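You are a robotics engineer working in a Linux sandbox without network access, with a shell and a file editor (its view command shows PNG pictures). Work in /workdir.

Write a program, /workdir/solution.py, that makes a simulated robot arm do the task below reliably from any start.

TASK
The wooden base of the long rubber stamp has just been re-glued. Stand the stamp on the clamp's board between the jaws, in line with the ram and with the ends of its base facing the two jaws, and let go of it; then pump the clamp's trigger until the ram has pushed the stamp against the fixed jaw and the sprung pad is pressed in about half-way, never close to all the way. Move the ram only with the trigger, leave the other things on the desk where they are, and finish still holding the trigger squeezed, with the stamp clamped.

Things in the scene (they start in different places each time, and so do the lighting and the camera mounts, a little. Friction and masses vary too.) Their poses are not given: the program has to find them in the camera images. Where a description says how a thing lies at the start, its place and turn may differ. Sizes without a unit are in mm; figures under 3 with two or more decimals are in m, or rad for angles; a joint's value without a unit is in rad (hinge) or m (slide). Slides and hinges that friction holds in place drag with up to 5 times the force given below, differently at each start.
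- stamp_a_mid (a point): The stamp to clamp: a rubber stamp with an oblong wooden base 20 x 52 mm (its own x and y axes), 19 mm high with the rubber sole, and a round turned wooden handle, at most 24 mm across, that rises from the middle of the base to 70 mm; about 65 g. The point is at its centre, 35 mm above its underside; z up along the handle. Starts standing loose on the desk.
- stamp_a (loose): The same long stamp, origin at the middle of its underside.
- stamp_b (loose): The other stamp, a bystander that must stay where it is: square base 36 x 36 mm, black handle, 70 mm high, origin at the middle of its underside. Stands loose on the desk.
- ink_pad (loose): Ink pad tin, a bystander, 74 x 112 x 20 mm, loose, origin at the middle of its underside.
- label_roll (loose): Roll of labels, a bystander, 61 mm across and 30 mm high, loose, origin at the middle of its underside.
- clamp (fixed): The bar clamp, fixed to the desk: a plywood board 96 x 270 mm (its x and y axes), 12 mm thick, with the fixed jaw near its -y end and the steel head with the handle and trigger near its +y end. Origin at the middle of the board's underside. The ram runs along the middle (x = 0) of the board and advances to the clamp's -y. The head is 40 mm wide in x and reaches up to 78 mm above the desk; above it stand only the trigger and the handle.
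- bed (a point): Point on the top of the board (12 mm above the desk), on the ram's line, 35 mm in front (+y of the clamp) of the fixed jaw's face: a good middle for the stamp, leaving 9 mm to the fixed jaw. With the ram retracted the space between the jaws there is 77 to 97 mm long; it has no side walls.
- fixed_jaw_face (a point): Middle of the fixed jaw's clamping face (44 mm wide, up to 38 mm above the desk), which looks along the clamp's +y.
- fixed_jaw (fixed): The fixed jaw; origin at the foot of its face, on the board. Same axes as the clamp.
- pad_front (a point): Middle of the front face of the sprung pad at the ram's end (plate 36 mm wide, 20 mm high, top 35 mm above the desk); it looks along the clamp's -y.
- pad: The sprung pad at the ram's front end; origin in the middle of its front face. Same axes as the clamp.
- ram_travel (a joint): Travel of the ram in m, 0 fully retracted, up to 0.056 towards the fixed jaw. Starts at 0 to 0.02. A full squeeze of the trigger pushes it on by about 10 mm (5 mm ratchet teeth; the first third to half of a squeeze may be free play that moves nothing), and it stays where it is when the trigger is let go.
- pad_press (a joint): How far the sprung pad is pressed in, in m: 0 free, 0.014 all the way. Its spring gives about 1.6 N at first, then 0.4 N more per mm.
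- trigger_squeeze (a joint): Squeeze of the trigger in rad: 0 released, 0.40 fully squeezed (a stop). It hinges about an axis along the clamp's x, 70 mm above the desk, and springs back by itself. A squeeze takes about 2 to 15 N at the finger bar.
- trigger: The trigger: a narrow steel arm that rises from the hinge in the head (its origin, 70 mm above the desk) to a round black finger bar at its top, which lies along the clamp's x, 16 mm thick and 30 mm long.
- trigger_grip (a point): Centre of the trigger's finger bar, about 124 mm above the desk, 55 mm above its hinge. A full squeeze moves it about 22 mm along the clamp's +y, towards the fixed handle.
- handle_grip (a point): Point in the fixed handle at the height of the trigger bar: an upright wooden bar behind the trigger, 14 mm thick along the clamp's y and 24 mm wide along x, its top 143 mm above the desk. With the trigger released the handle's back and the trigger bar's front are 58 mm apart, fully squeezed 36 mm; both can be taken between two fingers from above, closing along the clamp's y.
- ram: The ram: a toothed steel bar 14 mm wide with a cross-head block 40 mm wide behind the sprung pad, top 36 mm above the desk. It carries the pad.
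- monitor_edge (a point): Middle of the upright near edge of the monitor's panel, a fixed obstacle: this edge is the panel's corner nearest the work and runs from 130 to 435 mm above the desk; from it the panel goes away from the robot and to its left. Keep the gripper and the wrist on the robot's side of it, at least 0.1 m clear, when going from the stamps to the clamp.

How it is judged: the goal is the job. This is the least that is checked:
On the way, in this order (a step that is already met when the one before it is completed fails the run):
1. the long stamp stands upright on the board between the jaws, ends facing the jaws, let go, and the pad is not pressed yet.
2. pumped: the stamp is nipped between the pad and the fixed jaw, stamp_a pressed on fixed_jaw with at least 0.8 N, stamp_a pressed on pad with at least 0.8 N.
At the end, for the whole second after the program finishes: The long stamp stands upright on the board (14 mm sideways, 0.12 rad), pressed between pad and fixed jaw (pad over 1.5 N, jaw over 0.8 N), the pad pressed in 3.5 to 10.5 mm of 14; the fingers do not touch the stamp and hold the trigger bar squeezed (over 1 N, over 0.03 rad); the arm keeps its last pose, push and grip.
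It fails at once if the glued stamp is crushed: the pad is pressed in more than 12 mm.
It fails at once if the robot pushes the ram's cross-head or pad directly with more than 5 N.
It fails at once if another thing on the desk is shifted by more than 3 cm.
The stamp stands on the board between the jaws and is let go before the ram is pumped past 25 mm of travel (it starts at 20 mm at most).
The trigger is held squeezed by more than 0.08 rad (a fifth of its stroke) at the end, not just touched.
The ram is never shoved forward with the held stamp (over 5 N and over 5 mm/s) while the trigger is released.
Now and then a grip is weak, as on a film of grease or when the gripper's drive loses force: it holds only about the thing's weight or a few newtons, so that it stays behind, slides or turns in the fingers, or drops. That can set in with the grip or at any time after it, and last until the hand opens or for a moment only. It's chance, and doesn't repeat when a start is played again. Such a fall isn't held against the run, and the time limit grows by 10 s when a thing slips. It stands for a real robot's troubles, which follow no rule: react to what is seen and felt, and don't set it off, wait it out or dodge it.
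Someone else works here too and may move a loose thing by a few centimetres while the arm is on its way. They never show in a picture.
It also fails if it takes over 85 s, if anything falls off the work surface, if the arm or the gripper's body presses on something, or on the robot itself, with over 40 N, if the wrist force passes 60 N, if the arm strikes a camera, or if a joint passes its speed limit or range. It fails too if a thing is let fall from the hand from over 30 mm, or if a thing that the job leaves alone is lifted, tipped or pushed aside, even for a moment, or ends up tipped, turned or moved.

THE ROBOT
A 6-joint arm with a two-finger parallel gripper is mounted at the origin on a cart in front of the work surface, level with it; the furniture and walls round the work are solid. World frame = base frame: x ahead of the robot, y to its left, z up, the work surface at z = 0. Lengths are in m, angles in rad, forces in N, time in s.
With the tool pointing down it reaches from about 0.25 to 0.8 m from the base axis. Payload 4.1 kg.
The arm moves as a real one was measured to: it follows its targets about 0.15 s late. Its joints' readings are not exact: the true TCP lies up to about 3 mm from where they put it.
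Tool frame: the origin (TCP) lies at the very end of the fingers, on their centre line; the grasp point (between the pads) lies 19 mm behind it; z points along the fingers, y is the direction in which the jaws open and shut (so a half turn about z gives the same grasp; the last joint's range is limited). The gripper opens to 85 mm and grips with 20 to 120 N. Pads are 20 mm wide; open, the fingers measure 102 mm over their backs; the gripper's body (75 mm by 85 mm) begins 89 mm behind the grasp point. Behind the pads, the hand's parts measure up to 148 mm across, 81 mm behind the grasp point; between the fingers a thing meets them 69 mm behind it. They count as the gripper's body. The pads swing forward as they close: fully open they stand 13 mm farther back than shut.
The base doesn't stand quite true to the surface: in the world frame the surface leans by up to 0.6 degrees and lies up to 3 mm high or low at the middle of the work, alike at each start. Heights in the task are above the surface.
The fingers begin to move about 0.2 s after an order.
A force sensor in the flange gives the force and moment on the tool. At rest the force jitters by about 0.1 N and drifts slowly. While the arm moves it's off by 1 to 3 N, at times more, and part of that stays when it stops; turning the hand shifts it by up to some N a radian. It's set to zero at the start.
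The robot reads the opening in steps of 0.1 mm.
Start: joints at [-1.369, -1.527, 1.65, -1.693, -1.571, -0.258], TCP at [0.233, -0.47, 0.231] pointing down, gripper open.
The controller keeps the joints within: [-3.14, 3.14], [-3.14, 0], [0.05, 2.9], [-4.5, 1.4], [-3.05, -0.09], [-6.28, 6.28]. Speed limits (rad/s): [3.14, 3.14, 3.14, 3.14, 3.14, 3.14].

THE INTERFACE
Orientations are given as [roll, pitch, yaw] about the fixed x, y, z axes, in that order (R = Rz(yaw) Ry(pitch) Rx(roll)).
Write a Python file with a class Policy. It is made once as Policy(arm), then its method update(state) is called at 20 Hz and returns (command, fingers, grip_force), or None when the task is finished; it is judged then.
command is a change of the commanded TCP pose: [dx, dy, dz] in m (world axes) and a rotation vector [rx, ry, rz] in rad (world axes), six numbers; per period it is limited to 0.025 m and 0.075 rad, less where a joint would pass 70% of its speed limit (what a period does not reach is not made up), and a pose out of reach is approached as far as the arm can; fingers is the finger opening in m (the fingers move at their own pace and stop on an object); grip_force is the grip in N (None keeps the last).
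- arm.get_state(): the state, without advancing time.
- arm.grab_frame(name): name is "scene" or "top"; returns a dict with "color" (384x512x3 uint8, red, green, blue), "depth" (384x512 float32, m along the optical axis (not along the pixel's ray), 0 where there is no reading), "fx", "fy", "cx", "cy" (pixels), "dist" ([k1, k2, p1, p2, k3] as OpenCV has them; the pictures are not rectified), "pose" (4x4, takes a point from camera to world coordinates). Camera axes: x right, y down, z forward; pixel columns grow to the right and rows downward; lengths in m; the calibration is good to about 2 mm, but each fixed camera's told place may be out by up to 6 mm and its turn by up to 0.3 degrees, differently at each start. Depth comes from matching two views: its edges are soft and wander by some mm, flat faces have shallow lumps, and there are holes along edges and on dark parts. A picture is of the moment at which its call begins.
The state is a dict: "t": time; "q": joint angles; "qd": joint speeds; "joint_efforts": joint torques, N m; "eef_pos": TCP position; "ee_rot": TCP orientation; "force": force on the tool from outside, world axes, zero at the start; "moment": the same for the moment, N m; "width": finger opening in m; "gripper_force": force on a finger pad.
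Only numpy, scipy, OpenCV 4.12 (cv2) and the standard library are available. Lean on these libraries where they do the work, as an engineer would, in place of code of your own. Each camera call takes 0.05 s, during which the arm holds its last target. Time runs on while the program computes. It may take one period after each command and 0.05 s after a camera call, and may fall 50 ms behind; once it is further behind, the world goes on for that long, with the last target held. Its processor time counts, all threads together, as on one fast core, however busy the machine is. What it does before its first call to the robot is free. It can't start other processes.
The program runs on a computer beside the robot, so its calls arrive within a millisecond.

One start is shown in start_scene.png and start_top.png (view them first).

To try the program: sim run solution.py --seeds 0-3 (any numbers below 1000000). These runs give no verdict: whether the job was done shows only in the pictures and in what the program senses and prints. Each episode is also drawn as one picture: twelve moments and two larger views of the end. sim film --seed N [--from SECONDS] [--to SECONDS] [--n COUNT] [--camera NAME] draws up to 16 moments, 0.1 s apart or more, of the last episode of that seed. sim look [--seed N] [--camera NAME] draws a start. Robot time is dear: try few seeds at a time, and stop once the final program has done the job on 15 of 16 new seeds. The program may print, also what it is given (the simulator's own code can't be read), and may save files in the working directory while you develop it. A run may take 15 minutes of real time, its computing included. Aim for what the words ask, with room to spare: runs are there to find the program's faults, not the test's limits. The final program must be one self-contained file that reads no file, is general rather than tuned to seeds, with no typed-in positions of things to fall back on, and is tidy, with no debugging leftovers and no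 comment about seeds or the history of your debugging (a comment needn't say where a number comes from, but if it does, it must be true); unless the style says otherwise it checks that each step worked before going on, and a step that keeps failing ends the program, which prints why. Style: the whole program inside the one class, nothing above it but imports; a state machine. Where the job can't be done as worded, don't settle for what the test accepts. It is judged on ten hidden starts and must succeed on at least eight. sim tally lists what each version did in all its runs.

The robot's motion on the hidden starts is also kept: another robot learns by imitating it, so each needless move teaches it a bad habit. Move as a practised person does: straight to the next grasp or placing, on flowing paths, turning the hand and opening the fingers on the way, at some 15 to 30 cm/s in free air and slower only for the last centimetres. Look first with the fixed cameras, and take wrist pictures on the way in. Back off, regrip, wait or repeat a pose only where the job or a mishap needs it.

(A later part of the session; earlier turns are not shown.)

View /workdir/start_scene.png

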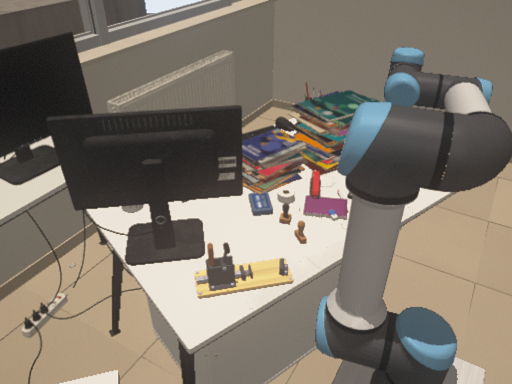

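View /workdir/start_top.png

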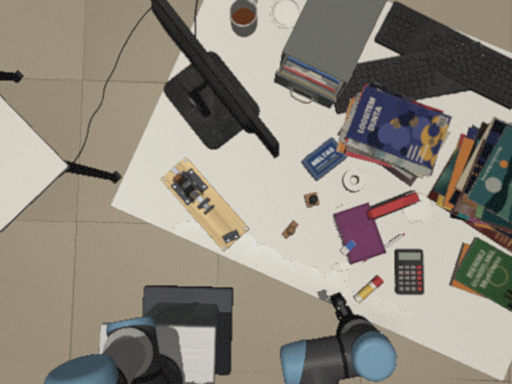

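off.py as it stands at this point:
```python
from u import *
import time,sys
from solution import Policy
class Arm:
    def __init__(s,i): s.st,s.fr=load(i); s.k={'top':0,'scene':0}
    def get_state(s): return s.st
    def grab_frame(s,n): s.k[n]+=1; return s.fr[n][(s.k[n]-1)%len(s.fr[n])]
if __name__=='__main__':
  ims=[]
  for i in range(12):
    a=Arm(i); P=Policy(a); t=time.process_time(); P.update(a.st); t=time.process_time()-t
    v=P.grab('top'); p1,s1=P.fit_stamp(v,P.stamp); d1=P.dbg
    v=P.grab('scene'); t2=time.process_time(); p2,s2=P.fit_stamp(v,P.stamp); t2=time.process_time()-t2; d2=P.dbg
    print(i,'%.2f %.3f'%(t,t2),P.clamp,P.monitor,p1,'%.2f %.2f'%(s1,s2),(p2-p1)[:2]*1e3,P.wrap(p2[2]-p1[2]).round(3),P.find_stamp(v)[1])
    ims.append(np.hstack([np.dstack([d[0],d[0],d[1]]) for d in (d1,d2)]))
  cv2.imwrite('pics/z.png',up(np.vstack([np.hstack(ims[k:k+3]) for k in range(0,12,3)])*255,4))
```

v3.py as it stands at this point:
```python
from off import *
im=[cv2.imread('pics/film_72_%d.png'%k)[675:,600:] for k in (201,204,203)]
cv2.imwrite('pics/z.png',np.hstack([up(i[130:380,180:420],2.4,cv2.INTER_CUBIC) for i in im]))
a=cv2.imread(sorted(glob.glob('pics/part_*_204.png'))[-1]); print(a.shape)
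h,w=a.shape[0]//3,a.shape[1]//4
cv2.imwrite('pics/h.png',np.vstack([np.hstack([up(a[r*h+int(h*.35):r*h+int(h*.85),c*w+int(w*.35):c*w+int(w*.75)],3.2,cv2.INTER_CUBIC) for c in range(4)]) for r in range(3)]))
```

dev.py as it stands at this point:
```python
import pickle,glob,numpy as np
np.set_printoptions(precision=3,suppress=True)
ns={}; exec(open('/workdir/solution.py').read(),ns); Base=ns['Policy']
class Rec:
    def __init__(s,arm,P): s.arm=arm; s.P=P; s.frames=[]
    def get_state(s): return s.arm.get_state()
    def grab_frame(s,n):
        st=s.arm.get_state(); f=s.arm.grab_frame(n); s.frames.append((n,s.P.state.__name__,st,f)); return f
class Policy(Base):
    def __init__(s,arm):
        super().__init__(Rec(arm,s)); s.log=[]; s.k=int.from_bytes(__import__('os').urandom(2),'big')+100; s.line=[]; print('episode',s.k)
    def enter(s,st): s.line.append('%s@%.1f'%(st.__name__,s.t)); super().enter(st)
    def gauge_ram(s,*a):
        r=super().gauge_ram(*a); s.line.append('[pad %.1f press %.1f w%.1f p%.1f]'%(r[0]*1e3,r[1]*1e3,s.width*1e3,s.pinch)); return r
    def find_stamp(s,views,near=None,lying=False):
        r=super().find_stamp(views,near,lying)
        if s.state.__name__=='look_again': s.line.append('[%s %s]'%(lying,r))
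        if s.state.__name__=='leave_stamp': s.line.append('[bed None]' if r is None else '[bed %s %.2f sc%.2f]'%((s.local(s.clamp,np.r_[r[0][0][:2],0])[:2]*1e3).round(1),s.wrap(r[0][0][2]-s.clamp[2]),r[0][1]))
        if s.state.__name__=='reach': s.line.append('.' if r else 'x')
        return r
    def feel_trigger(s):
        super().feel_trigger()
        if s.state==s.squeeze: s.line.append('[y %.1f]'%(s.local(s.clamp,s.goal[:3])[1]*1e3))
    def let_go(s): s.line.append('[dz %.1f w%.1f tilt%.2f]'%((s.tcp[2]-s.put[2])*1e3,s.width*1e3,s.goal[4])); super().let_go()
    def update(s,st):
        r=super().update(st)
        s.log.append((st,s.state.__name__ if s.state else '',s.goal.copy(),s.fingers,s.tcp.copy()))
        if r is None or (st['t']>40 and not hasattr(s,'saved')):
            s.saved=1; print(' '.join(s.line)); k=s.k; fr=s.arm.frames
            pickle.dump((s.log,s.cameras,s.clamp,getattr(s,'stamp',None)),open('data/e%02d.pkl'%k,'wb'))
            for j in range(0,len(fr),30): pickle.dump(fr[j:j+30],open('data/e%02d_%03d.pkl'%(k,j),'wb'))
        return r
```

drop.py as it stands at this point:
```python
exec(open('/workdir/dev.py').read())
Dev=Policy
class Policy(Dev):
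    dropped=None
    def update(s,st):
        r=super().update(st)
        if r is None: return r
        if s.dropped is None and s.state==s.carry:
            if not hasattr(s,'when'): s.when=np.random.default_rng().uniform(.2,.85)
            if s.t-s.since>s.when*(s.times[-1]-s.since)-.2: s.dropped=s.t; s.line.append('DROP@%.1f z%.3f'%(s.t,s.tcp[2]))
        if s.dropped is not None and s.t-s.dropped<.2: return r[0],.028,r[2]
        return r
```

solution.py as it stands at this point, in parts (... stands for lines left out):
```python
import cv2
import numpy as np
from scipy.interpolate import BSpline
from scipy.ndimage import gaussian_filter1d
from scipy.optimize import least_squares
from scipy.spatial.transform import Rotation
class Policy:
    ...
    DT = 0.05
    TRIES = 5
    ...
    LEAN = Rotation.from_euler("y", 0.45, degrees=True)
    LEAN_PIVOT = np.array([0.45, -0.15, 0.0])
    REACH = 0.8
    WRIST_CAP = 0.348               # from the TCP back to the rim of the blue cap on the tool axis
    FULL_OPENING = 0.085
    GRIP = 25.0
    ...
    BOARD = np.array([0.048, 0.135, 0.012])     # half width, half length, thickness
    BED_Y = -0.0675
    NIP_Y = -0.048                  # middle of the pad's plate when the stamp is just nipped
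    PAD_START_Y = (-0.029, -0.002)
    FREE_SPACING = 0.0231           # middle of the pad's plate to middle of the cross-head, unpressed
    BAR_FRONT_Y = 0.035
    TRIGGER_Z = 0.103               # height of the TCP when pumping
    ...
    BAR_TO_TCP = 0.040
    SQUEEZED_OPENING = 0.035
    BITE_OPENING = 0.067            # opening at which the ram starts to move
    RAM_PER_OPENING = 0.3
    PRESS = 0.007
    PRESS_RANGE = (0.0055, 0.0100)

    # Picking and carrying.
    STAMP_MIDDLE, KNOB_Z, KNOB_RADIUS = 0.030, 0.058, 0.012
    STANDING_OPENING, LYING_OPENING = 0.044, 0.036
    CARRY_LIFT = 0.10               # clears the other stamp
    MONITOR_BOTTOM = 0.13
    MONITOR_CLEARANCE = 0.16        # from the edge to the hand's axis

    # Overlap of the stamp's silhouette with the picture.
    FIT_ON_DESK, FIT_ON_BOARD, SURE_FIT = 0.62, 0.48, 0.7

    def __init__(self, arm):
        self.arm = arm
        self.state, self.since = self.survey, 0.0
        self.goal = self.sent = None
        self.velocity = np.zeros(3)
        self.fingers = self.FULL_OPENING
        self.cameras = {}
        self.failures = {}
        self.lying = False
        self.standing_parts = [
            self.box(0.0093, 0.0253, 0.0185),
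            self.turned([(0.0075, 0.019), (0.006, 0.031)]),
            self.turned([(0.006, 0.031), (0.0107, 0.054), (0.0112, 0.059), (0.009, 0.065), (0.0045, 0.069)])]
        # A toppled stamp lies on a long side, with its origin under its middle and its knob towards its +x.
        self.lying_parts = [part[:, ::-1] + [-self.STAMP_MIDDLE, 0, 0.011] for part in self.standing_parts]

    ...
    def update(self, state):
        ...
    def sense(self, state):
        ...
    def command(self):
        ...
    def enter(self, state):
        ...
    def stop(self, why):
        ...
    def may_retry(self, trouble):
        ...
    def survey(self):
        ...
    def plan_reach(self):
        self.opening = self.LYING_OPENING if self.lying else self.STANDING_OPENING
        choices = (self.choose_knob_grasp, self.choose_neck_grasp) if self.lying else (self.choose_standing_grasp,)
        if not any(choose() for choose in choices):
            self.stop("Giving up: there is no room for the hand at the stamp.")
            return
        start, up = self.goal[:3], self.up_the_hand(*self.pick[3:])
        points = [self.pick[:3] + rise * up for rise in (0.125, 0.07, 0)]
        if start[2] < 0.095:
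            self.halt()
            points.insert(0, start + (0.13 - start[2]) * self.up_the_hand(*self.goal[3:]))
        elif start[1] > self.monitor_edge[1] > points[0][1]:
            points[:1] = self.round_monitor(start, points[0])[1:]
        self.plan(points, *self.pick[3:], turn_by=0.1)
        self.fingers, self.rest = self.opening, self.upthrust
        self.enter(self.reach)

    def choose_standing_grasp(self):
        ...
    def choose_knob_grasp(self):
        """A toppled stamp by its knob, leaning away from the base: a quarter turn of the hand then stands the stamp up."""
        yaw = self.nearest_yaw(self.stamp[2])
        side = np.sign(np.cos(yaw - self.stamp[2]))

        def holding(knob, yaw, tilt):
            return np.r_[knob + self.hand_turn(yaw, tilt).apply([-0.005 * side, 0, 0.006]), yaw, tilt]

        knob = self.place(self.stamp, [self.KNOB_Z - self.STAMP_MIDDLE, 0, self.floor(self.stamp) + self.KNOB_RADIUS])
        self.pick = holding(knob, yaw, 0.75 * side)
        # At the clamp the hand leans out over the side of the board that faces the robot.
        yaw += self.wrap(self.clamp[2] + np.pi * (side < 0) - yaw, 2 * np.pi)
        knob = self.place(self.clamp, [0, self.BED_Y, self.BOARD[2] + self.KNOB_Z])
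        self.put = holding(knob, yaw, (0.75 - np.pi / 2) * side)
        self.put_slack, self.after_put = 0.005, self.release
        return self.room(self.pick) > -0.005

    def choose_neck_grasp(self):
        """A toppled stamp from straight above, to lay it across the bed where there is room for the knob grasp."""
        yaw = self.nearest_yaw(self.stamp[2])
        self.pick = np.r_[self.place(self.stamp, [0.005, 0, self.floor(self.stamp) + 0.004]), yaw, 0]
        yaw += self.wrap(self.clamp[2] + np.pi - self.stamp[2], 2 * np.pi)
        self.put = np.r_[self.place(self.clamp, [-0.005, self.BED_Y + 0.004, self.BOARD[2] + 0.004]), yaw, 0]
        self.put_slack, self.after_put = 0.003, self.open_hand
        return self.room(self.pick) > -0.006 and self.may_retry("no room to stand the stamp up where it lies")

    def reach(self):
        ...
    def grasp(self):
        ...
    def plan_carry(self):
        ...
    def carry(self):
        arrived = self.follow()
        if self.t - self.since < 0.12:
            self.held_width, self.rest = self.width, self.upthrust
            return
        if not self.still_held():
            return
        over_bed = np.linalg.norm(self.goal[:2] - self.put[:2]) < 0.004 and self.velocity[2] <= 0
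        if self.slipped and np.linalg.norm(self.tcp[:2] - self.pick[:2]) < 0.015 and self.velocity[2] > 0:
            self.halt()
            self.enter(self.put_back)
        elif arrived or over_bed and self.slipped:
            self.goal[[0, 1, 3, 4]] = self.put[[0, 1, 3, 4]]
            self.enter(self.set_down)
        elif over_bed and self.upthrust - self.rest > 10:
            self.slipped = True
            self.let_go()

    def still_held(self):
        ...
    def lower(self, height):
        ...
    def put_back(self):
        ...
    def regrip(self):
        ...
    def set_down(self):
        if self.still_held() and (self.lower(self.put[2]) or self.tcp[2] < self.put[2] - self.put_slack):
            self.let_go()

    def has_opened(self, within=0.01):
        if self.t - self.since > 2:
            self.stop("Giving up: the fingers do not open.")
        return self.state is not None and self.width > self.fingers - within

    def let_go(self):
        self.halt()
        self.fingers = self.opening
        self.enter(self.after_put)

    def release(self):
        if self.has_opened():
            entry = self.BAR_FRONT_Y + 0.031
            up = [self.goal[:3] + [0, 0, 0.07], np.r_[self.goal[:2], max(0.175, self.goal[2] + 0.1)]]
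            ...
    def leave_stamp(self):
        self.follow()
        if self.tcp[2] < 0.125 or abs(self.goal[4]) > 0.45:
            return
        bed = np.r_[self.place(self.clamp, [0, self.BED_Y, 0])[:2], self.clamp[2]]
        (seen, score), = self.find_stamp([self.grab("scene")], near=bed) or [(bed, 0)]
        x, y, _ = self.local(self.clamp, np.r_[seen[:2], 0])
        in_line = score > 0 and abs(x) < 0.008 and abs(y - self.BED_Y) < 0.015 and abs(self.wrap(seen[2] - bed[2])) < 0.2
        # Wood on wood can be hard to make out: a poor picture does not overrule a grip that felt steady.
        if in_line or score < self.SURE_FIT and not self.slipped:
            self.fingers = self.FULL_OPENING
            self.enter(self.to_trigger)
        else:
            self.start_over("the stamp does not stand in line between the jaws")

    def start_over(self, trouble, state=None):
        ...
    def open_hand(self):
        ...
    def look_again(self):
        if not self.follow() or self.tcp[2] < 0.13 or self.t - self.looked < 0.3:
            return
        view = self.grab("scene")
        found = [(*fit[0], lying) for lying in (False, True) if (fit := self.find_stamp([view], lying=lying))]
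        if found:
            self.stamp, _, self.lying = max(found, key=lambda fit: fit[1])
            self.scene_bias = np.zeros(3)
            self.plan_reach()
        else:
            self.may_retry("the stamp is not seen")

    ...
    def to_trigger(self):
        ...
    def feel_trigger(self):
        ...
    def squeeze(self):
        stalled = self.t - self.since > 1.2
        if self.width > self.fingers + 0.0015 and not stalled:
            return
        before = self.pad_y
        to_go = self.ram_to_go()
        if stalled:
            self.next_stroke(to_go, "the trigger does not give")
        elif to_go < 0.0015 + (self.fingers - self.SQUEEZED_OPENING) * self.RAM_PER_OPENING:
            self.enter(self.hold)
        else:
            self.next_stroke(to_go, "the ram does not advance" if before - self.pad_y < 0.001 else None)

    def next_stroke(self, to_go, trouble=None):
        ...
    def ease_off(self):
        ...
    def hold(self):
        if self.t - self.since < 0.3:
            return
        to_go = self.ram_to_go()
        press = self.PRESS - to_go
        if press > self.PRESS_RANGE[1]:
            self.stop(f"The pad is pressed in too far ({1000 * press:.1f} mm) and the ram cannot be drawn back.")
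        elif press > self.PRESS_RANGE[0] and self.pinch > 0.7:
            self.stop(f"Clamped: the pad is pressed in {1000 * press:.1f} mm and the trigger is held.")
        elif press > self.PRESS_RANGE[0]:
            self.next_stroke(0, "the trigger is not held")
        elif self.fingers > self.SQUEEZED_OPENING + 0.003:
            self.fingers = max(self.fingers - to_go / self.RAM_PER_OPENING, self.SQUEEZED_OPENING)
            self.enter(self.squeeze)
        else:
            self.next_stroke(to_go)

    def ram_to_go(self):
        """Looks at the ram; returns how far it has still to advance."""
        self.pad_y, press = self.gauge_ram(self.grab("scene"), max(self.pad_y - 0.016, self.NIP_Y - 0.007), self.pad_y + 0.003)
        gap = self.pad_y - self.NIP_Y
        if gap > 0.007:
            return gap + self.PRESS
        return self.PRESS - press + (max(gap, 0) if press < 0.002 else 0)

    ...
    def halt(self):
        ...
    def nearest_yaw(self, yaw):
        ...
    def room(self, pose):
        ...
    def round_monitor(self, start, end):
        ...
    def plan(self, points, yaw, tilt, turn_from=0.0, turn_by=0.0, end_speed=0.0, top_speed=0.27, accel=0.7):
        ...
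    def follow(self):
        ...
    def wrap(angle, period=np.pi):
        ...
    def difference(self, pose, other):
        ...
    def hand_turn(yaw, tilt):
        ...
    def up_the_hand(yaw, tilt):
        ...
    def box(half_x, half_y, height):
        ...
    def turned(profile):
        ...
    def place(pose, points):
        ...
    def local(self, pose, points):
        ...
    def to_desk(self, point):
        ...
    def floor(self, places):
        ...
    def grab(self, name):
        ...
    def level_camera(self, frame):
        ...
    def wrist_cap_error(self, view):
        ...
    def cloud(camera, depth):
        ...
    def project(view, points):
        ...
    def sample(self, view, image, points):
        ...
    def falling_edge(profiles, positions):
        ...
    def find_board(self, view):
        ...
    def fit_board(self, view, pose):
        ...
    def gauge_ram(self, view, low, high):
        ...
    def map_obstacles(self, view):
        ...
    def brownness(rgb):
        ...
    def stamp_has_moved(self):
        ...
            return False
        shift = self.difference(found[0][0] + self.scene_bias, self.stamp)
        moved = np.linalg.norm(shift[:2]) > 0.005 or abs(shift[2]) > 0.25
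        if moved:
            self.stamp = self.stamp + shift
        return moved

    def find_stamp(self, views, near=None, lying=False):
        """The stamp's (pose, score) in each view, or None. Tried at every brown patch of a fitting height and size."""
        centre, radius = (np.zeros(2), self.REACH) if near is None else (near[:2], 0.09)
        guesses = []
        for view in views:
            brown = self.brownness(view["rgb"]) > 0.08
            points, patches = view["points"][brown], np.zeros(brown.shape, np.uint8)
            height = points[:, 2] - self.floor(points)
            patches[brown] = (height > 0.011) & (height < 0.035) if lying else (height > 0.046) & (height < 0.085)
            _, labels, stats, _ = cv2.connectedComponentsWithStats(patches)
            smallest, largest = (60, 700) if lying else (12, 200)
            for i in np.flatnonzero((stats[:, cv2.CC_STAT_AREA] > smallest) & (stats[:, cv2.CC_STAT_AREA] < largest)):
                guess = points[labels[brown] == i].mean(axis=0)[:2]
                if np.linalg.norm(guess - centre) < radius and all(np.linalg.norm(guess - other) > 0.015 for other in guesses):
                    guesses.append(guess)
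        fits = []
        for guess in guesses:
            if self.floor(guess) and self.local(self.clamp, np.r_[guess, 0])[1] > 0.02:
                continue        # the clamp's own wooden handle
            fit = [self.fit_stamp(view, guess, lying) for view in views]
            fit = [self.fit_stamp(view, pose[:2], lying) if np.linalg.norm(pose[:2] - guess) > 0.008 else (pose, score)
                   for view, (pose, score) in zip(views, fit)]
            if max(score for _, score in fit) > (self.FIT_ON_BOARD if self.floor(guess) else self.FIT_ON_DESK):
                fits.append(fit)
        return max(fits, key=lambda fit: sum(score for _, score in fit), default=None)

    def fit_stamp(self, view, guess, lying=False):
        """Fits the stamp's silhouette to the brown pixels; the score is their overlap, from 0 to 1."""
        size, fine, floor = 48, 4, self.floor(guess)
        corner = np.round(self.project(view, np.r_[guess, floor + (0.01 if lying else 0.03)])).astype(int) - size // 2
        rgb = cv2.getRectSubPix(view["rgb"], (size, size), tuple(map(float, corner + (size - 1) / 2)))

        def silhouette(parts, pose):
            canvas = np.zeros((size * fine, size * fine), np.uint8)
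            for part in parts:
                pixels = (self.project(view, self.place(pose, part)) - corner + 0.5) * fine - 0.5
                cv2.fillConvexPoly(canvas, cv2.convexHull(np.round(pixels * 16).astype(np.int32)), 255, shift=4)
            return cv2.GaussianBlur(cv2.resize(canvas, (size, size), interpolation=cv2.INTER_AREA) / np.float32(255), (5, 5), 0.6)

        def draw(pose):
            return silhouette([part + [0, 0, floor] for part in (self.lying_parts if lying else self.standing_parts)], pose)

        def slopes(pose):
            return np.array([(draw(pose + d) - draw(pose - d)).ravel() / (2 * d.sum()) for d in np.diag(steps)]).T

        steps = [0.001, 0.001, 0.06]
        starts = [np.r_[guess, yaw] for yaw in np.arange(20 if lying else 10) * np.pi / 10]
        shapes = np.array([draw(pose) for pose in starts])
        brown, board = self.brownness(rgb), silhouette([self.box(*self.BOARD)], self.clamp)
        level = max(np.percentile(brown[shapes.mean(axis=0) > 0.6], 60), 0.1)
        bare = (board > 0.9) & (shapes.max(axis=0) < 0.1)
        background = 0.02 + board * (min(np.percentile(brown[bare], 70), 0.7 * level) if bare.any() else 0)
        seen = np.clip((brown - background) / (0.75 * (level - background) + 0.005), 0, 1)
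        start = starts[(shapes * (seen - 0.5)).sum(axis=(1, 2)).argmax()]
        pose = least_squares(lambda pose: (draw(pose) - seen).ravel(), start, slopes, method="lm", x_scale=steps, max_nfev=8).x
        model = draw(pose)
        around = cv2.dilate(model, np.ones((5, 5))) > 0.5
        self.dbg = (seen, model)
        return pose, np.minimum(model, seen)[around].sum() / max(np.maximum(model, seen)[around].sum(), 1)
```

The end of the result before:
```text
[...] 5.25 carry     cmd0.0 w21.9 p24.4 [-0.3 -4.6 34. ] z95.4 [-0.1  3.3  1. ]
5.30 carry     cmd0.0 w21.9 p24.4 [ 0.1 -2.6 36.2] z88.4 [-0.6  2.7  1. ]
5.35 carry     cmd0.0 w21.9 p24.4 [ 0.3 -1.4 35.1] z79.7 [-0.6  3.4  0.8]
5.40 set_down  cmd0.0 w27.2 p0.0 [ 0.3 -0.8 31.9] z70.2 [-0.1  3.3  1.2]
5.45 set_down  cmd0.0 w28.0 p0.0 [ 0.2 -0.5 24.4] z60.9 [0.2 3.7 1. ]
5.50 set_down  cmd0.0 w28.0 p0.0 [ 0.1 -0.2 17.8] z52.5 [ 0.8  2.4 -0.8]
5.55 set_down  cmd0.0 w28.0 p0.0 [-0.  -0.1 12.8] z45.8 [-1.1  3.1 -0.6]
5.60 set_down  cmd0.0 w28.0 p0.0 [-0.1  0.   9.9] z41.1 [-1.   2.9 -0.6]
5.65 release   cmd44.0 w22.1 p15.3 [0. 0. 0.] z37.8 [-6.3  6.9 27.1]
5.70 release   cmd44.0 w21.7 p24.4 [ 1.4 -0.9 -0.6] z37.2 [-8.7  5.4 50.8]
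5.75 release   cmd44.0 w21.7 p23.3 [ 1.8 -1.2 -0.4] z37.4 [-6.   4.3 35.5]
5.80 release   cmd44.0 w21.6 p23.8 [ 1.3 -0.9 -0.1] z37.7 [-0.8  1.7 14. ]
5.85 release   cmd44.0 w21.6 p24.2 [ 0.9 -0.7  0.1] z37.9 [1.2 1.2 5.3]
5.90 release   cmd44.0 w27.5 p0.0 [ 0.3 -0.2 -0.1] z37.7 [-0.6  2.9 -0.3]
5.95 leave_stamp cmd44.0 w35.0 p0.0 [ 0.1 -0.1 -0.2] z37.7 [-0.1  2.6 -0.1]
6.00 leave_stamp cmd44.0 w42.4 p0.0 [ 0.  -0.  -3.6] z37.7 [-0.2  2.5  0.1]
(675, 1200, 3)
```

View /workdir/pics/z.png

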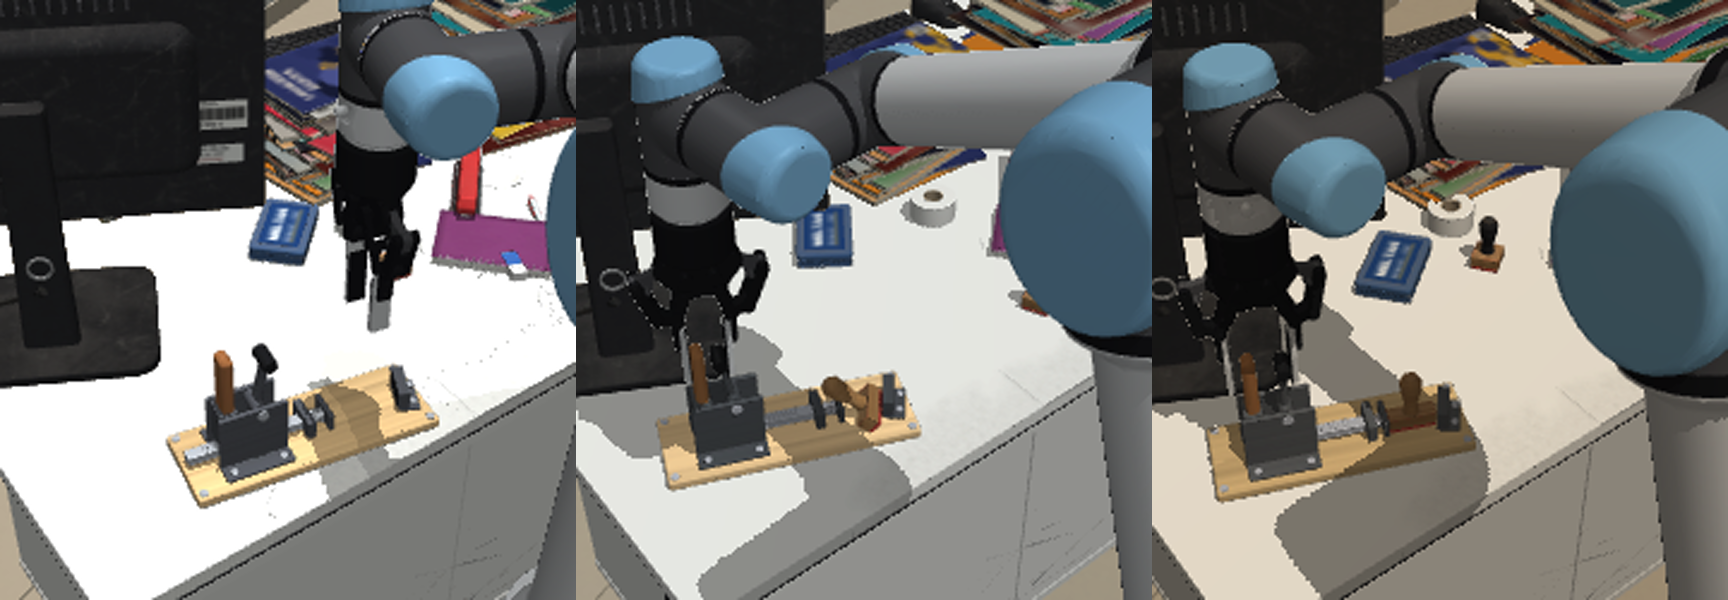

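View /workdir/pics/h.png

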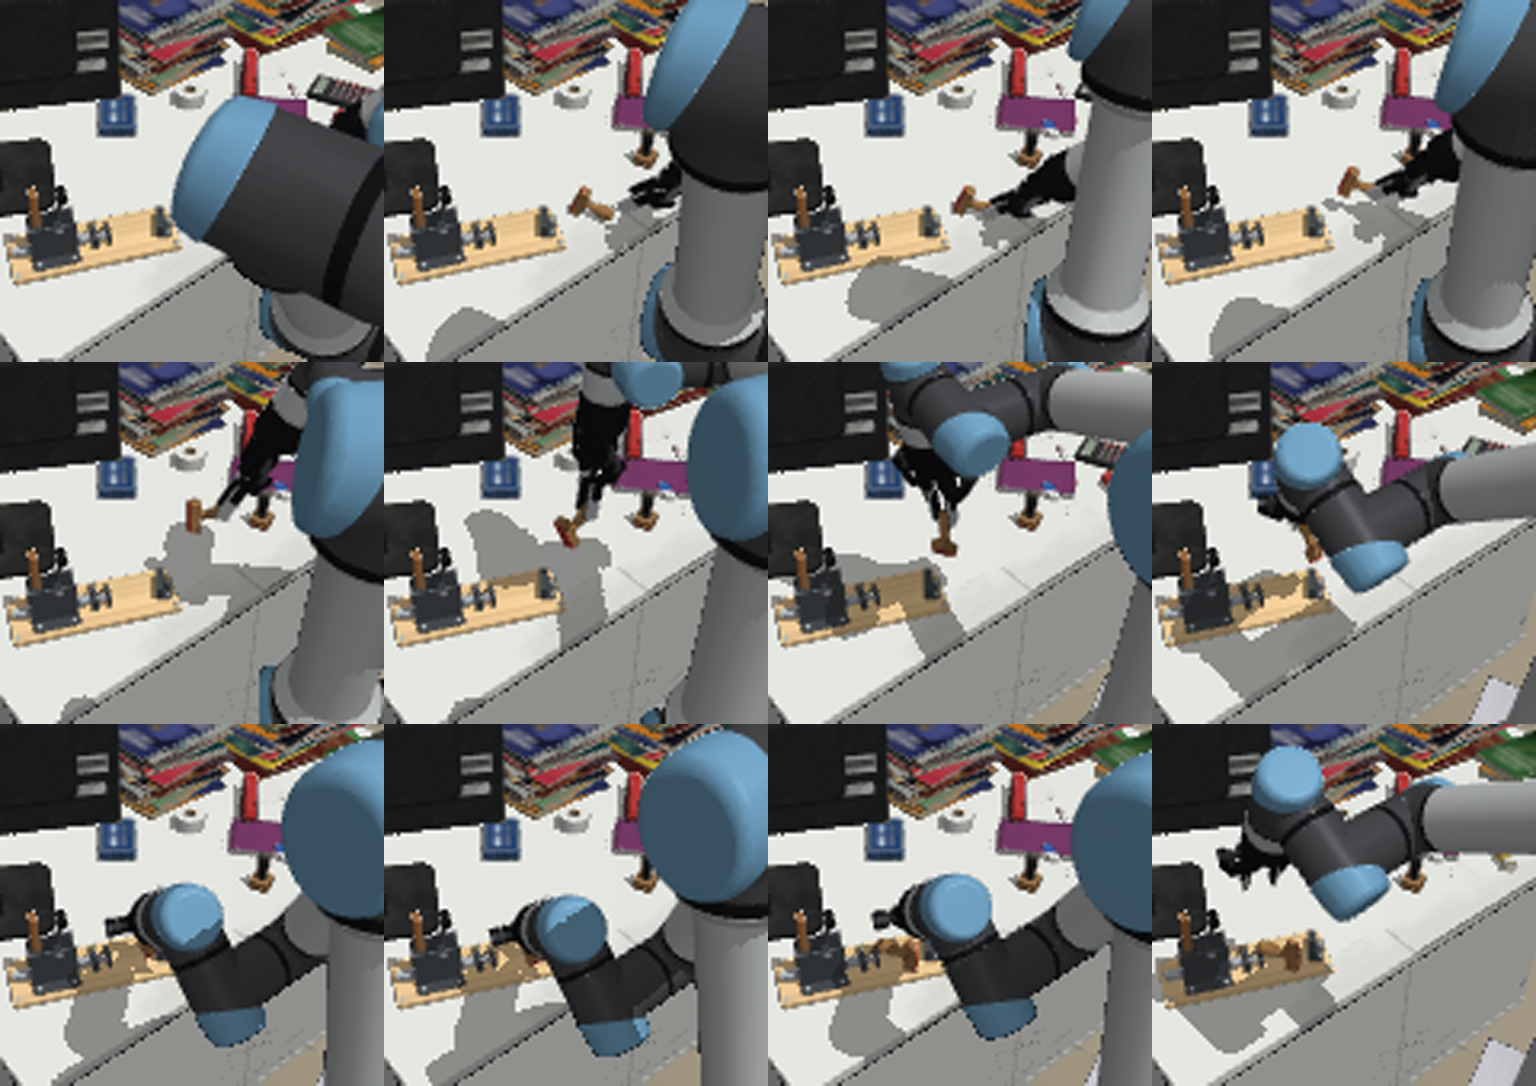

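```bash
cd /workdir; cat > v3.py <<'E'
from off import *
log,cams,clamp,stamp,fr=ep(51372); P=Policy(None); P.clamp=clamp; ims=[]
for n,sn,st,f in fr:
    if sn in('look_again','leave_stamp'):
        v=dict(cams[n],rgb=f['color']/cams[n]['white'],points=P.cloud(cams[n],f['depth']))
        c=tuple(map(float,P.project(v,np.r_[stamp[:2],.02] if sn=='look_again' else P.place(clamp,[0,-.067,.03]))))
        ims+=[up(cv2.getRectSubPix(f['color'],(50,50),c)[...,::-1],8,cv2.INTER_CUBIC),up(hm(cv2.getRectSubPix(v['points'][...,2].copy(),(50,50),c),0,.06),8)]
cv2.imwrite('pics/z.png',np.hstack(ims))
from scipy.spatial.transform import Rotation as R
for st,n,g,f,tcp in log[100:230:8]: print('%.1f'%st['t'],n,st['q'],(P.hand_turn(*g[3:])*(P.LEAN.inv()*R.from_euler('xyz',st['ee_rot'])).inv()).magnitude().round(3))
E
python3 v3.py; sim film --seed 201 --from 4.3 --to 5.8 --n 12
```

View /workdir/pics/z.png

```text
picture: /workdir/pics/part_3_201.png
Traceback (most recent call last):
  File "/workdir/v3.py", line 10, in <module>
    for st,n,g,f,tcp in log[100:230:8]: print('%.1f'%st['t'],n,st['q'],(P.hand_turn(*g[3:])*(P.LEAN.inv()*R.from_euler('xyz',st['ee_rot'])).inv()).magnitude().round(3))
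                                                                       ^^^^^^^^^^^^^^^^^^^^^^^^^^^^^^^^^^^^^^^^^^^^^^^^^^^^^^^^^^^^^^^^^^^^^^^^^^^^^^^^^^^^^^^^^^^^^
AttributeError: 'float' object has no attribute 'round'
```

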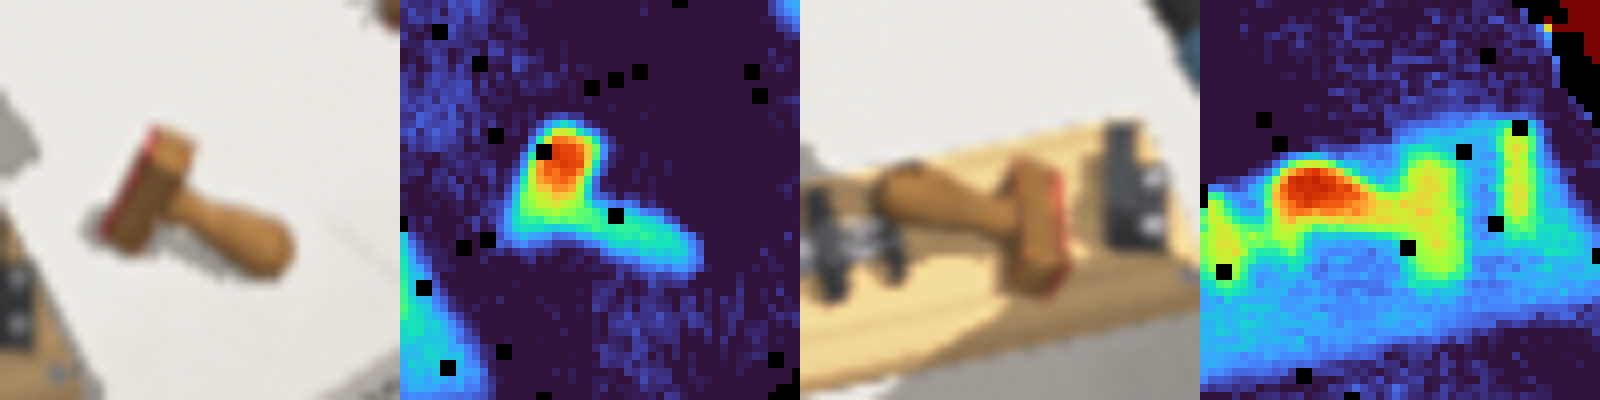

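```bash
cd /workdir; python3 - <<'E'
s=open('solution.py').read()
def rep(a,b,n=1):
    global s
    assert s.count(a)==n,(a,s.count(a))
    s=s.replace(a,b)
def between(a,b,new):
    global s
    i=s.index(a); j=s.index(b,i); s=s[:i]+new+s[j:]
between("        self.lying = False\n","\n    # -----","""        self.posture = "standing"
        parts = [self.box(0.0093, 0.0253, 0.0185),
                 self.turned([(0.0075, 0.019), (0.006, 0.031)]),
                 self.turned([(0.006, 0.031), (0.0107, 0.054), (0.0112, 0.059), (0.009, 0.065), (0.0045, 0.069)])]
        # Toppled, it rests on its knob and on a long side or an end of its base; the knob is towards its +x.
        toppled = {"on side": Rotation.from_euler("y", np.pi / 2),
                   "on end": Rotation.from_euler("zy", [np.pi / 2, np.pi / 2 + self.ON_END_SLOPE])}
        self.shapes = {name: [turn.apply(part - [0, 0, self.KNOB_Z]) + self.TOPPLED_KNOB for part in parts]
                       for name, turn in toppled.items()} | {"standing": parts}

    @property
    def toppled(self):
        return self.posture != "standing"
""")
rep("    STAMP_MIDDLE, KNOB_Z, KNOB_RADIUS = 0.030, 0.058, 0.012\n","    KNOB_Z = 0.058\n    TOPPLED_KNOB = np.array([0.028, 0, 0.012])\n    ON_END_SLOPE = 0.34\n")
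s=s.replace("self.lying","self.toppled").replace("LYING_OPENING","TOPPLED_OPENING")
rep("        start, up = self.goal[:3], self.up_the_hand(*self.pick[3:])\n        points = [self.pick[:3] + rise * up for rise","        start = self.goal[:3]\n        self.way_up = self.up_the_hand(self.pick[3], 0 if self.toppled else self.pick[4])\n        points = [self.pick[:3] + rise * self.way_up for rise")
rep(" * self.up_the_hand(*self.pick[3:]) * [not self.toppled, not self.toppled, 1]"," * self.way_up")
between("        knob = self.place(self.stamp, [self.KNOB_Z","    def choose_neck_grasp","""        on_end = self.posture == "on end"
        turn = np.pi / 2 + on_end * self.ON_END_SLOPE
        self.pick = holding(self.place(self.stamp, self.TOPPLED_KNOB + [0, 0, self.floor(self.stamp)]), yaw, 0.47 * turn * side)
        # At the clamp the hand leans out over the fixed jaw, or over the side of the board that faces the robot.
        yaw += self.wrap(self.clamp[2] + on_end * np.pi / 2 + np.pi * (side < 0) - yaw, 2 * np.pi)
        self.put = holding(self.place(self.clamp, [0, self.BED_Y, self.BOARD[2] + self.KNOB_Z]), yaw, -0.53 * turn * side)
        self.put_slack, self.after_put = 0.005, self.release
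        wrist = self.pick[:3] + self.hand_turn(*self.pick[3:]).apply([0, 0, -0.29])
        return 0.3 < np.linalg.norm(wrist[:2]) < self.REACH and self.room(self.pick) > -0.005

""")
rep("leaning away from the base: a quarter turn of the hand then stands the stamp up.","leaning away from the base: swinging the hand over then stands the stamp up.")
rep("""        self.pick = np.r_[self.place(self.stamp, [0.005, 0, self.floor(self.stamp) + 0.004]), yaw, 0]""","""        height = 0.012 if self.posture == "on end" else 0.004
        self.pick = np.r_[self.place(self.stamp, [0.005, 0, self.floor(self.stamp) + height]), yaw, 0]""")
rep("self.BOARD[2] + 0.004]), yaw, 0]","self.BOARD[2] + height]), yaw, 0]")
rep("""        elif arrived or over_bed and self.slipped:
            self.goal""","""        elif arrived or over_bed and self.slipped:
            if self.slipped:
                self.halt()
            self.goal""")
rep("""            self.slipped = True
            self.let_go()""","""            self.let_go()""")
rep("""    def let_go(self):
        self.halt()
""","""    def let_go(self):
        self.felt_right = not self.slipped and not self.toppled and abs(self.tcp[2] - self.put[2]) < 0.003
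        self.halt()
""")
rep("score < self.SURE_FIT and not self.slipped:","score < self.SURE_FIT and self.felt_right:")
rep("does not overrule a grip that felt steady","does not overrule a placing that felt right")
rep("abs(self.goal[4]) > 0.45:","abs(self.goal[4]) > 0.2:")
rep("""        found = [(*fit[0], lying) for lying in (False, True) if (fit := self.find_stamp([view], lying=lying))]""","""        found = [(*fit[0], posture) for posture in self.shapes if (fit := self.find_stamp([view], posture=posture))]""")
rep("self.stamp, _, self.toppled = max","self.stamp, _, self.posture = max")
rep("near=None, lying=False):","near=None, posture=\"standing\"):")
rep("""        guesses = []
""","""        low, high, smallest, largest = self.PATCHES[posture]
        guesses = []
""")
rep("(height > 0.011) & (height < 0.035) if lying else (height > 0.046) & (height < 0.085)","(height > low) & (height < high)")
rep("            smallest, largest = (60, 700) if lying else (12, 200)\n","")
rep("    # Overlap of the stamp's","""    # The brown patch to look for: its least and greatest height, and its least and greatest area in pixels.
    PATCHES = {"standing": (0.046, 0.085, 12, 200), "on side": (0.011, 0.035, 60, 700), "on end": (0.011, 0.065, 60, 700)}
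    # Overlap of the stamp's""")
rep("self.fit_stamp(view, guess, lying)","self.fit_stamp(view, guess, posture)")
rep("self.fit_stamp(view, pose[:2], lying)","self.fit_stamp(view, pose[:2], posture)")
rep("def fit_stamp(self, view, guess, lying=False):","def fit_stamp(self, view, guess, posture):")
rep("floor + (0.01 if lying else 0.03)]","floor + 0.03]")
rep("for part in (self.toppled_parts if lying else self.standing_parts)]","for part in self.shapes[posture]]")
rep("np.arange(20 if lying else 10)","np.arange(10 if posture == \"standing\" else 20)")
rep("""        return pose, np.minimum(model, seen)[around].sum() / max(np.maximum(model, seen)[around].sum(), 1)
""","""        return pose, np.minimum(model, seen)[around].sum() / max(np.maximum(model, seen)[around].sum(), 1)
""")
rep("""            self.stamp, _, self.posture = max(found, key=lambda fit: fit[1])
""","""            self.stamp, _, self.posture = max(found, key=lambda fit: fit[1])
""")
rep("""        if stalled:
            self.next_stroke""","""        if to_go is None:
            return
        if stalled:
            self.next_stroke""")
rep("""        to_go = self.ram_to_go()
        press = self.PRESS - to_go
""","""        to_go = self.ram_to_go()
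        if to_go is None:
            return
        press = self.PRESS - to_go
""")
rep('''"""Looks at the ram; returns how far it has still to advance."""''','''"""Looks at the ram; returns how far it has still to advance, or ends the program if it is blocked."""''')
rep("""        if gap > 0.007:
""","""        if 0.006 < gap < 0.015 and press > 0.004:
            self.stop("Giving up: the pad is pressed before the stamp can have reached the fixed jaw.")
            return None
        if gap > 0.006:
""")
open('solution.py','w').write(s)
d=open('dev.py').read()
d=d.replace("lying=False","lying='standing',posture=None").replace("r=super().find_stamp(views,near,lying)","lying=posture or lying; r=super().find_stamp(views,near,lying)")
open('dev.py','w').write(d)
E
grep -n "lying" solution.py
cat > v3.py <<'E'
from off import *
for k in (26704,23259,51372,62363,35042,24318,3061,28554):
    log,cams,clamp,stamp,fr=ep(k); P=Policy(None); P.clamp=clamp
    n,sn,st,f=[x for x in fr if x[1]=='look_again'][0]; v=dict(cams[n],rgb=f['color']/cams[n]['white'],points=P.cloud(cams[n],f['depth']))
    print(k,[(p,r[0][0],round(float(r[0][1]),2)) for p in P.shapes if (r:=P.find_stamp([v],posture=p))])
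E
python3 v3.py
```

```text
26704 [('on side', array([ 0.3719, -0.2614,  2.2195]), 0.85), ('on end', array([ 0.3761, -0.2569,  5.6896]), 0.75)]
23259 [('on side', array([ 0.4373, -0.3294,  4.2168]), 0.73)]
51372 [('on side', array([ 0.4084, -0.2585,  3.0949]), 0.78), ('on end', array([ 0.4058, -0.2499,  3.3132]), 0.84)]
62363 [('on side', array([ 0.3991, -0.2001,  2.8976]), 0.85), ('on end', array([ 0.3977, -0.1916,  3.203 ]), 0.74)]
35042 [('on side', array([ 0.4777, -0.1435,  0.3614]), 0.79), ('on end', array([ 0.4731, -0.135 ,  0.0383]), 0.66)]
24318 [('on side', array([ 0.5667, -0.2049, -0.041 ]), 0.79), ('on end', array([ 0.5653, -0.1951,  5.9355]), 0.64)]
3061 [('on side', array([ 0.4505, -0.1736,  1.3262]), 0.54), ('on end', array([ 0.4491, -0.1693,  1.5316]), 0.57), ('standing', array([ 0.4476, -0.1721,  2.5191]), 0.87)]
28554 [('on end', array([ 0.4635, -0.3347,  2.4403]), 0.63), ('standing', array([ 0.4659, -0.3333,  1.2808]), 0.86)]
```

```bash
cd /workdir; sed -i 's/uniform(.2,.85)/uniform(.35,.7)/' drop.py; sim run drop.py --seeds 204-209 | grep -v drawn
```

```text
seed 204: ran (21.81 s, 0.31 s of it while the program computed)
  peaks (forces smoothed over 0.04 s; joint_speed as a share of its limit): {'wrist_N': 18.91, 'joint_speed': 0.69}
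  printed:
    episode 3891
    4.5 s: the stamp slipped out of the fingers; trying again.
    12.8 s: the stamp does not stand in line between the jaws; trying again.
    Giving up: the trigger is not between the fingers.
    [pad -23.6 press 0.1 w85.4 p0.0] reach@0.2 . . . . . grasp@2.3 carry@2.7 DROP@4.0 z0.106 set_down@4.2 open_hand@4.5 look_again@5.0 [on side [(array([ 0.462, -0.082,  1.191]), np.float32(0.8079867))]] [on end [(array([ 0.457, -0.076,  0.994]), np.float32(0.82510227))]] [standing None] reach@5.6 grasp@7.2 carry@7.6 set_down@10.2 [dz -1.3 w20.7 tilt1.01] release@10.8 leave_stamp@11.1 [bed [ 10.3 -60.8] 1.19 sc0.86] open_hand@12.8 look_again@12.9 [on side [(array([ 0.497, -0.148,  5.294]), np.float32(0.6063014))]] [on end [(array([ 0.501, -0.15 ,  2.04 ]), np.float32(0.78951687))]] [standing [(array([ 0.5  , -0.148,  0.416]), np.float32(0.8703971))]] reach@13.2 . . . grasp@14.8 carry@15.2 set_down@16.6 [dz -2.0 w18.1 tilt-0.38] release@17.0 leave_stamp@17.3 [bed [  3.4 -70.1] -0.03 sc0.86] to_trigger@18.5 feel_trigger@19.7
seed 205: ran (40.0 s, 0.4 s of it while the program computed)
  peaks (forces smoothed over 0.04 s; joint_speed as a share of its limit): {'wrist_N': 24.53, 'joint_speed': 0.69}; upsets: ['stamp_a was moved 21 mm at 1.4 s']
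  printed:
    episode 60140
    1.5 s: the stamp has been moved; trying again.
    4.4 s: the stamp slipped out of the fingers; trying again.
    12.6 s: the stamp does not stand in line between the jaws; trying again.
    12.9 s: no room to stand the stamp up where it lies; trying again.
    26.8 s: the stamp does not stand in line between the jaws; trying again.
    Clamped: the pad is pressed in 5.9 mm and the trigger is held.
    [pad -12.0 press 0.5 w85.4 p0.0] reach@0.2 . . . . reach@1.5 . . grasp@2.7 carry@3.1 DROP@3.8 z0.092 open_hand@4.4 look_again@4.8 [on side [(array([ 0.351, -0.328,  3.27 ]), np.float32(0.76840204))]] [on end [(array([ 0.35 , -0.317,  3.686]), np.float32(0.7661123))]] [standing None] reach@5.5 grasp@7.2 carry@7.5 set_down@10.9 [dz 4.8 w24.4 tilt0.83] release@11.1 leave_stamp@11.4 [bed None] open_hand@12.6 look_again@12.6 [on side [(array([ 0.473, -0.155,  0.343]), np.float32(0.87226087))]] [on end [(array([ 0.469, -0.146,  0.015]), np.float32(0.7066328))]] [standing None] reach@12.9 grasp@14.7 carry@15.0 set_down@17.6 [dz -0.3 w18.1 tilt0.00] open_hand@18.1 look_again@18.4 [on side [(array([ 0.469, -0.163,  2.345]), np.float32(0.8601843))]] [on end [(array([ 0.474, -0.157,  5.851]), np.float32(0.7521073))]] [standing None] reach@19.4 grasp@20.8 carry@21.1 set_down@24.9 [dz 2.9 w20.2 tilt0.83] release@25.4 leave_stamp@25.6 [bed [ 17.4 -66.5] -0.02 sc0.89] open_hand@26.8 look_again@26.9 [on side [(array([ 0.483, -0.174,  1.221]), np.float32(0.5482646))]] [on end [(array([ 0.482, -0.175,  1.579]), np.float32(0.56287193))]] [standing [(array([ 0.479, -0.176,  2.32 ]), np.float32(0.89727587))]] reach@27.1 . . . . . grasp@29.2 carry@29.6 set_down@30.2 [dz -0.3 w21.9 tilt0.00] release@30.6 leave_stamp@30.9 [bed [  2.8 -69.5] 0.01 sc0.90] to_trigger@31.7 feel_trigger@33.2 squeeze@33.8 [y 74.7] [pad -21.0 press 0.1 w35.9 p17.3] ease_off@34.2 squeeze@34.6 [pad -31.2 press 0.1 w35.9 p17.1] ease_off@35.2 squeeze@35.7 [pad -40.8 press 0.1 w35.9 p17.4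] ease_off@36.3 squeeze@36.7 [pad -48.4 press 2.7 w35.9 p18.4] ease_off@37.3 squeeze@37.8 [pad -48.4 press 5.9 w52.9 p7.0] hold@38.3 [pad -48.4 press 5.9 w52.8 p6.9]
seed 206: ran (36.15 s, 0.55 s of it while the program computed)
  peaks (forces smoothed over 0.04 s; joint_speed as a share of its limit): {'wrist_N': 32.21, 'joint_speed': 0.7}; upsets: ['stamp_a was moved 22 mm at 1.4 s']
  printed:
    episode 35504
    1.5 s: the stamp has been moved; trying again.
    4.5 s: the stamp slipped out of the fingers; trying again.
    5.5 s: no room to stand the stamp up where it lies; trying again.
    10.9 s: no room to stand the stamp up where it lies; trying again.
    15.5 s: no room to stand the stamp up where it lies; trying again.
    30.0 s: the trigger does not give; trying again.
    31.7 s: the trigger does not give; trying again.
    33.4 s: the trigger does not give; trying again.
    Clamped: the pad is pressed in 6.1 mm and the trigger is held.
    [pad -16.6 press 0.7 w85.4 p0.0] reach@0.2 . . . . reach@1.5 . . grasp@2.6 carry@3.0 DROP@3.9 z0.105 set_down@4.2 open_hand@4.5 look_again@5.0 [on side [(array([ 0.494, -0.14 ,  1.011]), np.float32(0.64973116))]] [on end [(array([ 0.488, -0.133,  0.759]), np.float32(0.6869895))]] [standing [(array([ 0.479, -0.137,  1.909]), np.float32(0.6063339))]] reach@5.5 grasp@6.5 carry@6.8 set_down@9.2 [dz 0.0 w18.6 tilt0.00] open_hand@9.7 look_again@10.0 [on side [(array([ 0.485, -0.121,  5.262]), np.float32(0.5938649))]] [on end [(array([ 0.482, -0.123,  2.45 ]), np.float32(0.77089065))]] [standing [(array([ 0.484, -0.124,  0.929]), np.float32(0.64993626))]] reach@10.9 grasp@11.9 carry@12.3 set_down@13.8 [dz 0.1 w18.5 tilt0.00] open_hand@14.2 look_again@14.6 [on side [(array([ 0.48 , -0.125,  5.648]), np.float32(0.53144073))]] [on end [(array([ 0.484, -0.125,  2.438]), np.float32(0.7860735))]] [standing [(array([ 0.485, -0.125,  0.897]), np.float32(0.6861601))]] reach@15.5 grasp@16.5 carry@16.8 set_down@18.3 [dz 0.1 w18.6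 tilt0.00] open_hand@18.8 look_again@19.1 [on side [(array([ 0.489, -0.125,  5.265]), np.float32(0.5640622))]] [on end [(array([ 0.485, -0.126,  2.426]), np.float32(0.7531081))]] [standing [(array([ 0.486, -0.126,  0.895]), np.float32(0.68080306))]] reach@20.0 grasp@21.6 carry@21.9 set_down@25.0 [dz 1.6 w20.2 tilt1.01] release@25.4 leave_stamp@25.6 [bed [  2.8 -63.2] -0.01 sc0.72] to_trigger@27.4 feel_trigger@28.2 squeeze@28.8 [y 75.1] [pad -26.2 press 0.1 w37.5 p23.7] ease_off@30.0 squeeze@30.4 [pad -36.0 press 0.1 w37.6 p23.8] ease_off@31.7 squeeze@32.1 [pad -46.4 press -0.3 w37.6 p23.8] ease_off@33.4 squeeze@33.8 [pad -49.8 press 5.9 w38.4 p23.8] hold@34.4 [pad -49.6 press 6.1 w38.1 p23.7]
seed 207: stopped at 12.50 s: the force at the wrist passed 60 N (12.5 s, 0.19 s of it while the program computed)
  peaks (forces smoothed over 0.04 s; joint_speed as a share of its limit): {'wrist_N': 62.55, 'joint_speed': 0.43}; upsets: ['stamp_a was moved 16 mm at 0.7 s']
  printed:
    episode 38400
    0.8 s: the stamp has been moved; trying again.
    4.2 s: the stamp slipped out of the fingers; trying again.
    5.2 s: no room to stand the stamp up where it lies; trying again.
    8.1 s: the grip gave way; trying again.
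    12.5 s: the fingers landed on something; trying again.
seed 208: ran (21.87 s, 0.27 s of it while the program computed)
  peaks (forces smoothed over 0.04 s; joint_speed as a share of its limit): {'wrist_N': 23.64, 'joint_speed': 0.68}
  printed:
    episode 23114
    4.9 s: the stamp slipped out of the fingers; trying again.
    Clamped: the pad is pressed in 5.9 mm and the trigger is held.
    [pad -11.0 press 0.9 w85.4 p0.0] reach@0.2 . . . . . . grasp@2.6 carry@3.0 DROP@4.3 z0.106 set_down@4.8 open_hand@4.9 look_again@5.3 [on side [(array([ 0.437, -0.23 ,  3.429]), np.float32(0.75654656))]] [on end [(array([ 0.436, -0.22 ,  3.824]), np.float32(0.7665216))]] [standing None] reach@5.9 grasp@7.7 carry@8.1 set_down@11.9 [dz 2.8 w20.3 tilt1.01] release@12.3 leave_stamp@12.5 [bed [  2.6 -68.4] -0.00 sc0.86] to_trigger@14.3 feel_trigger@15.1 squeeze@15.7 [y 77.5] [pad -20.6 press 0.9 w35.5 p19.8] ease_off@16.1 squeeze@16.5 [pad -31.4 press 0.1 w35.9 p18.1] ease_off@17.1 squeeze@17.6 [pad -41.0 press 0.1 w35.9 p18.2] ease_off@18.2 squeeze@18.6 [pad -49.2 press 2.1 w35.9 p19.1] ease_off@19.2 squeeze@19.7 [pad -49.6 press 5.5 w51.2 p6.3] hold@20.2 [pad -49.4 press 5.9 w50.8 p6.4]
seed 209: stopped at 85.00 s: out of time (85.0 s, 0.52 s of it while the program computed)
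  peaks (forces smoothed over 0.04 s; joint_speed as a share of its limit): {'wrist_N': 40.91, 'joint_speed': 0.69}
  printed:
    episode 44189
    4.6 s: the stamp slipped out of the fingers; trying again.
    5.6 s: no room to stand the stamp up where it lies; trying again.
    19.9 s: the stamp does not stand in line between the jaws; trying again.
    [pad -7.8 press 0.1 w85.4 p0.0] reach@0.3 . . . . . . grasp@2.7 carry@3.1 DROP@4.0 z0.104 open_hand@4.6 look_again@5.0 [on side [(array([ 0.454, -0.321,  5.027]), np.float32(0.6754801))]] [on end None] [standing None] reach@5.6 grasp@7.4 carry@7.8 set_down@11.1 [dz -0.4 w18.6 tilt0.00] open_hand@11.6 look_again@11.9 [on side [(array([ 0.457, -0.176,  2.225]), np.float32(0.8394537))]] [on end [(array([ 0.461, -0.174,  5.525]), np.float32(0.6161115))]] [standing None] reach@12.9 grasp@14.2 carry@14.6 [dz 27.0 w20.2 tilt-0.83] release@18.3 leave_stamp@18.6 [bed None] open_hand@19.9 look_again@20.0 [on side None] [on end None] [standing [(array([ 0.366, -0.285,  2.232]), np.float32(0.87386817))]] reach@20.3 . . . . .
6 run
```

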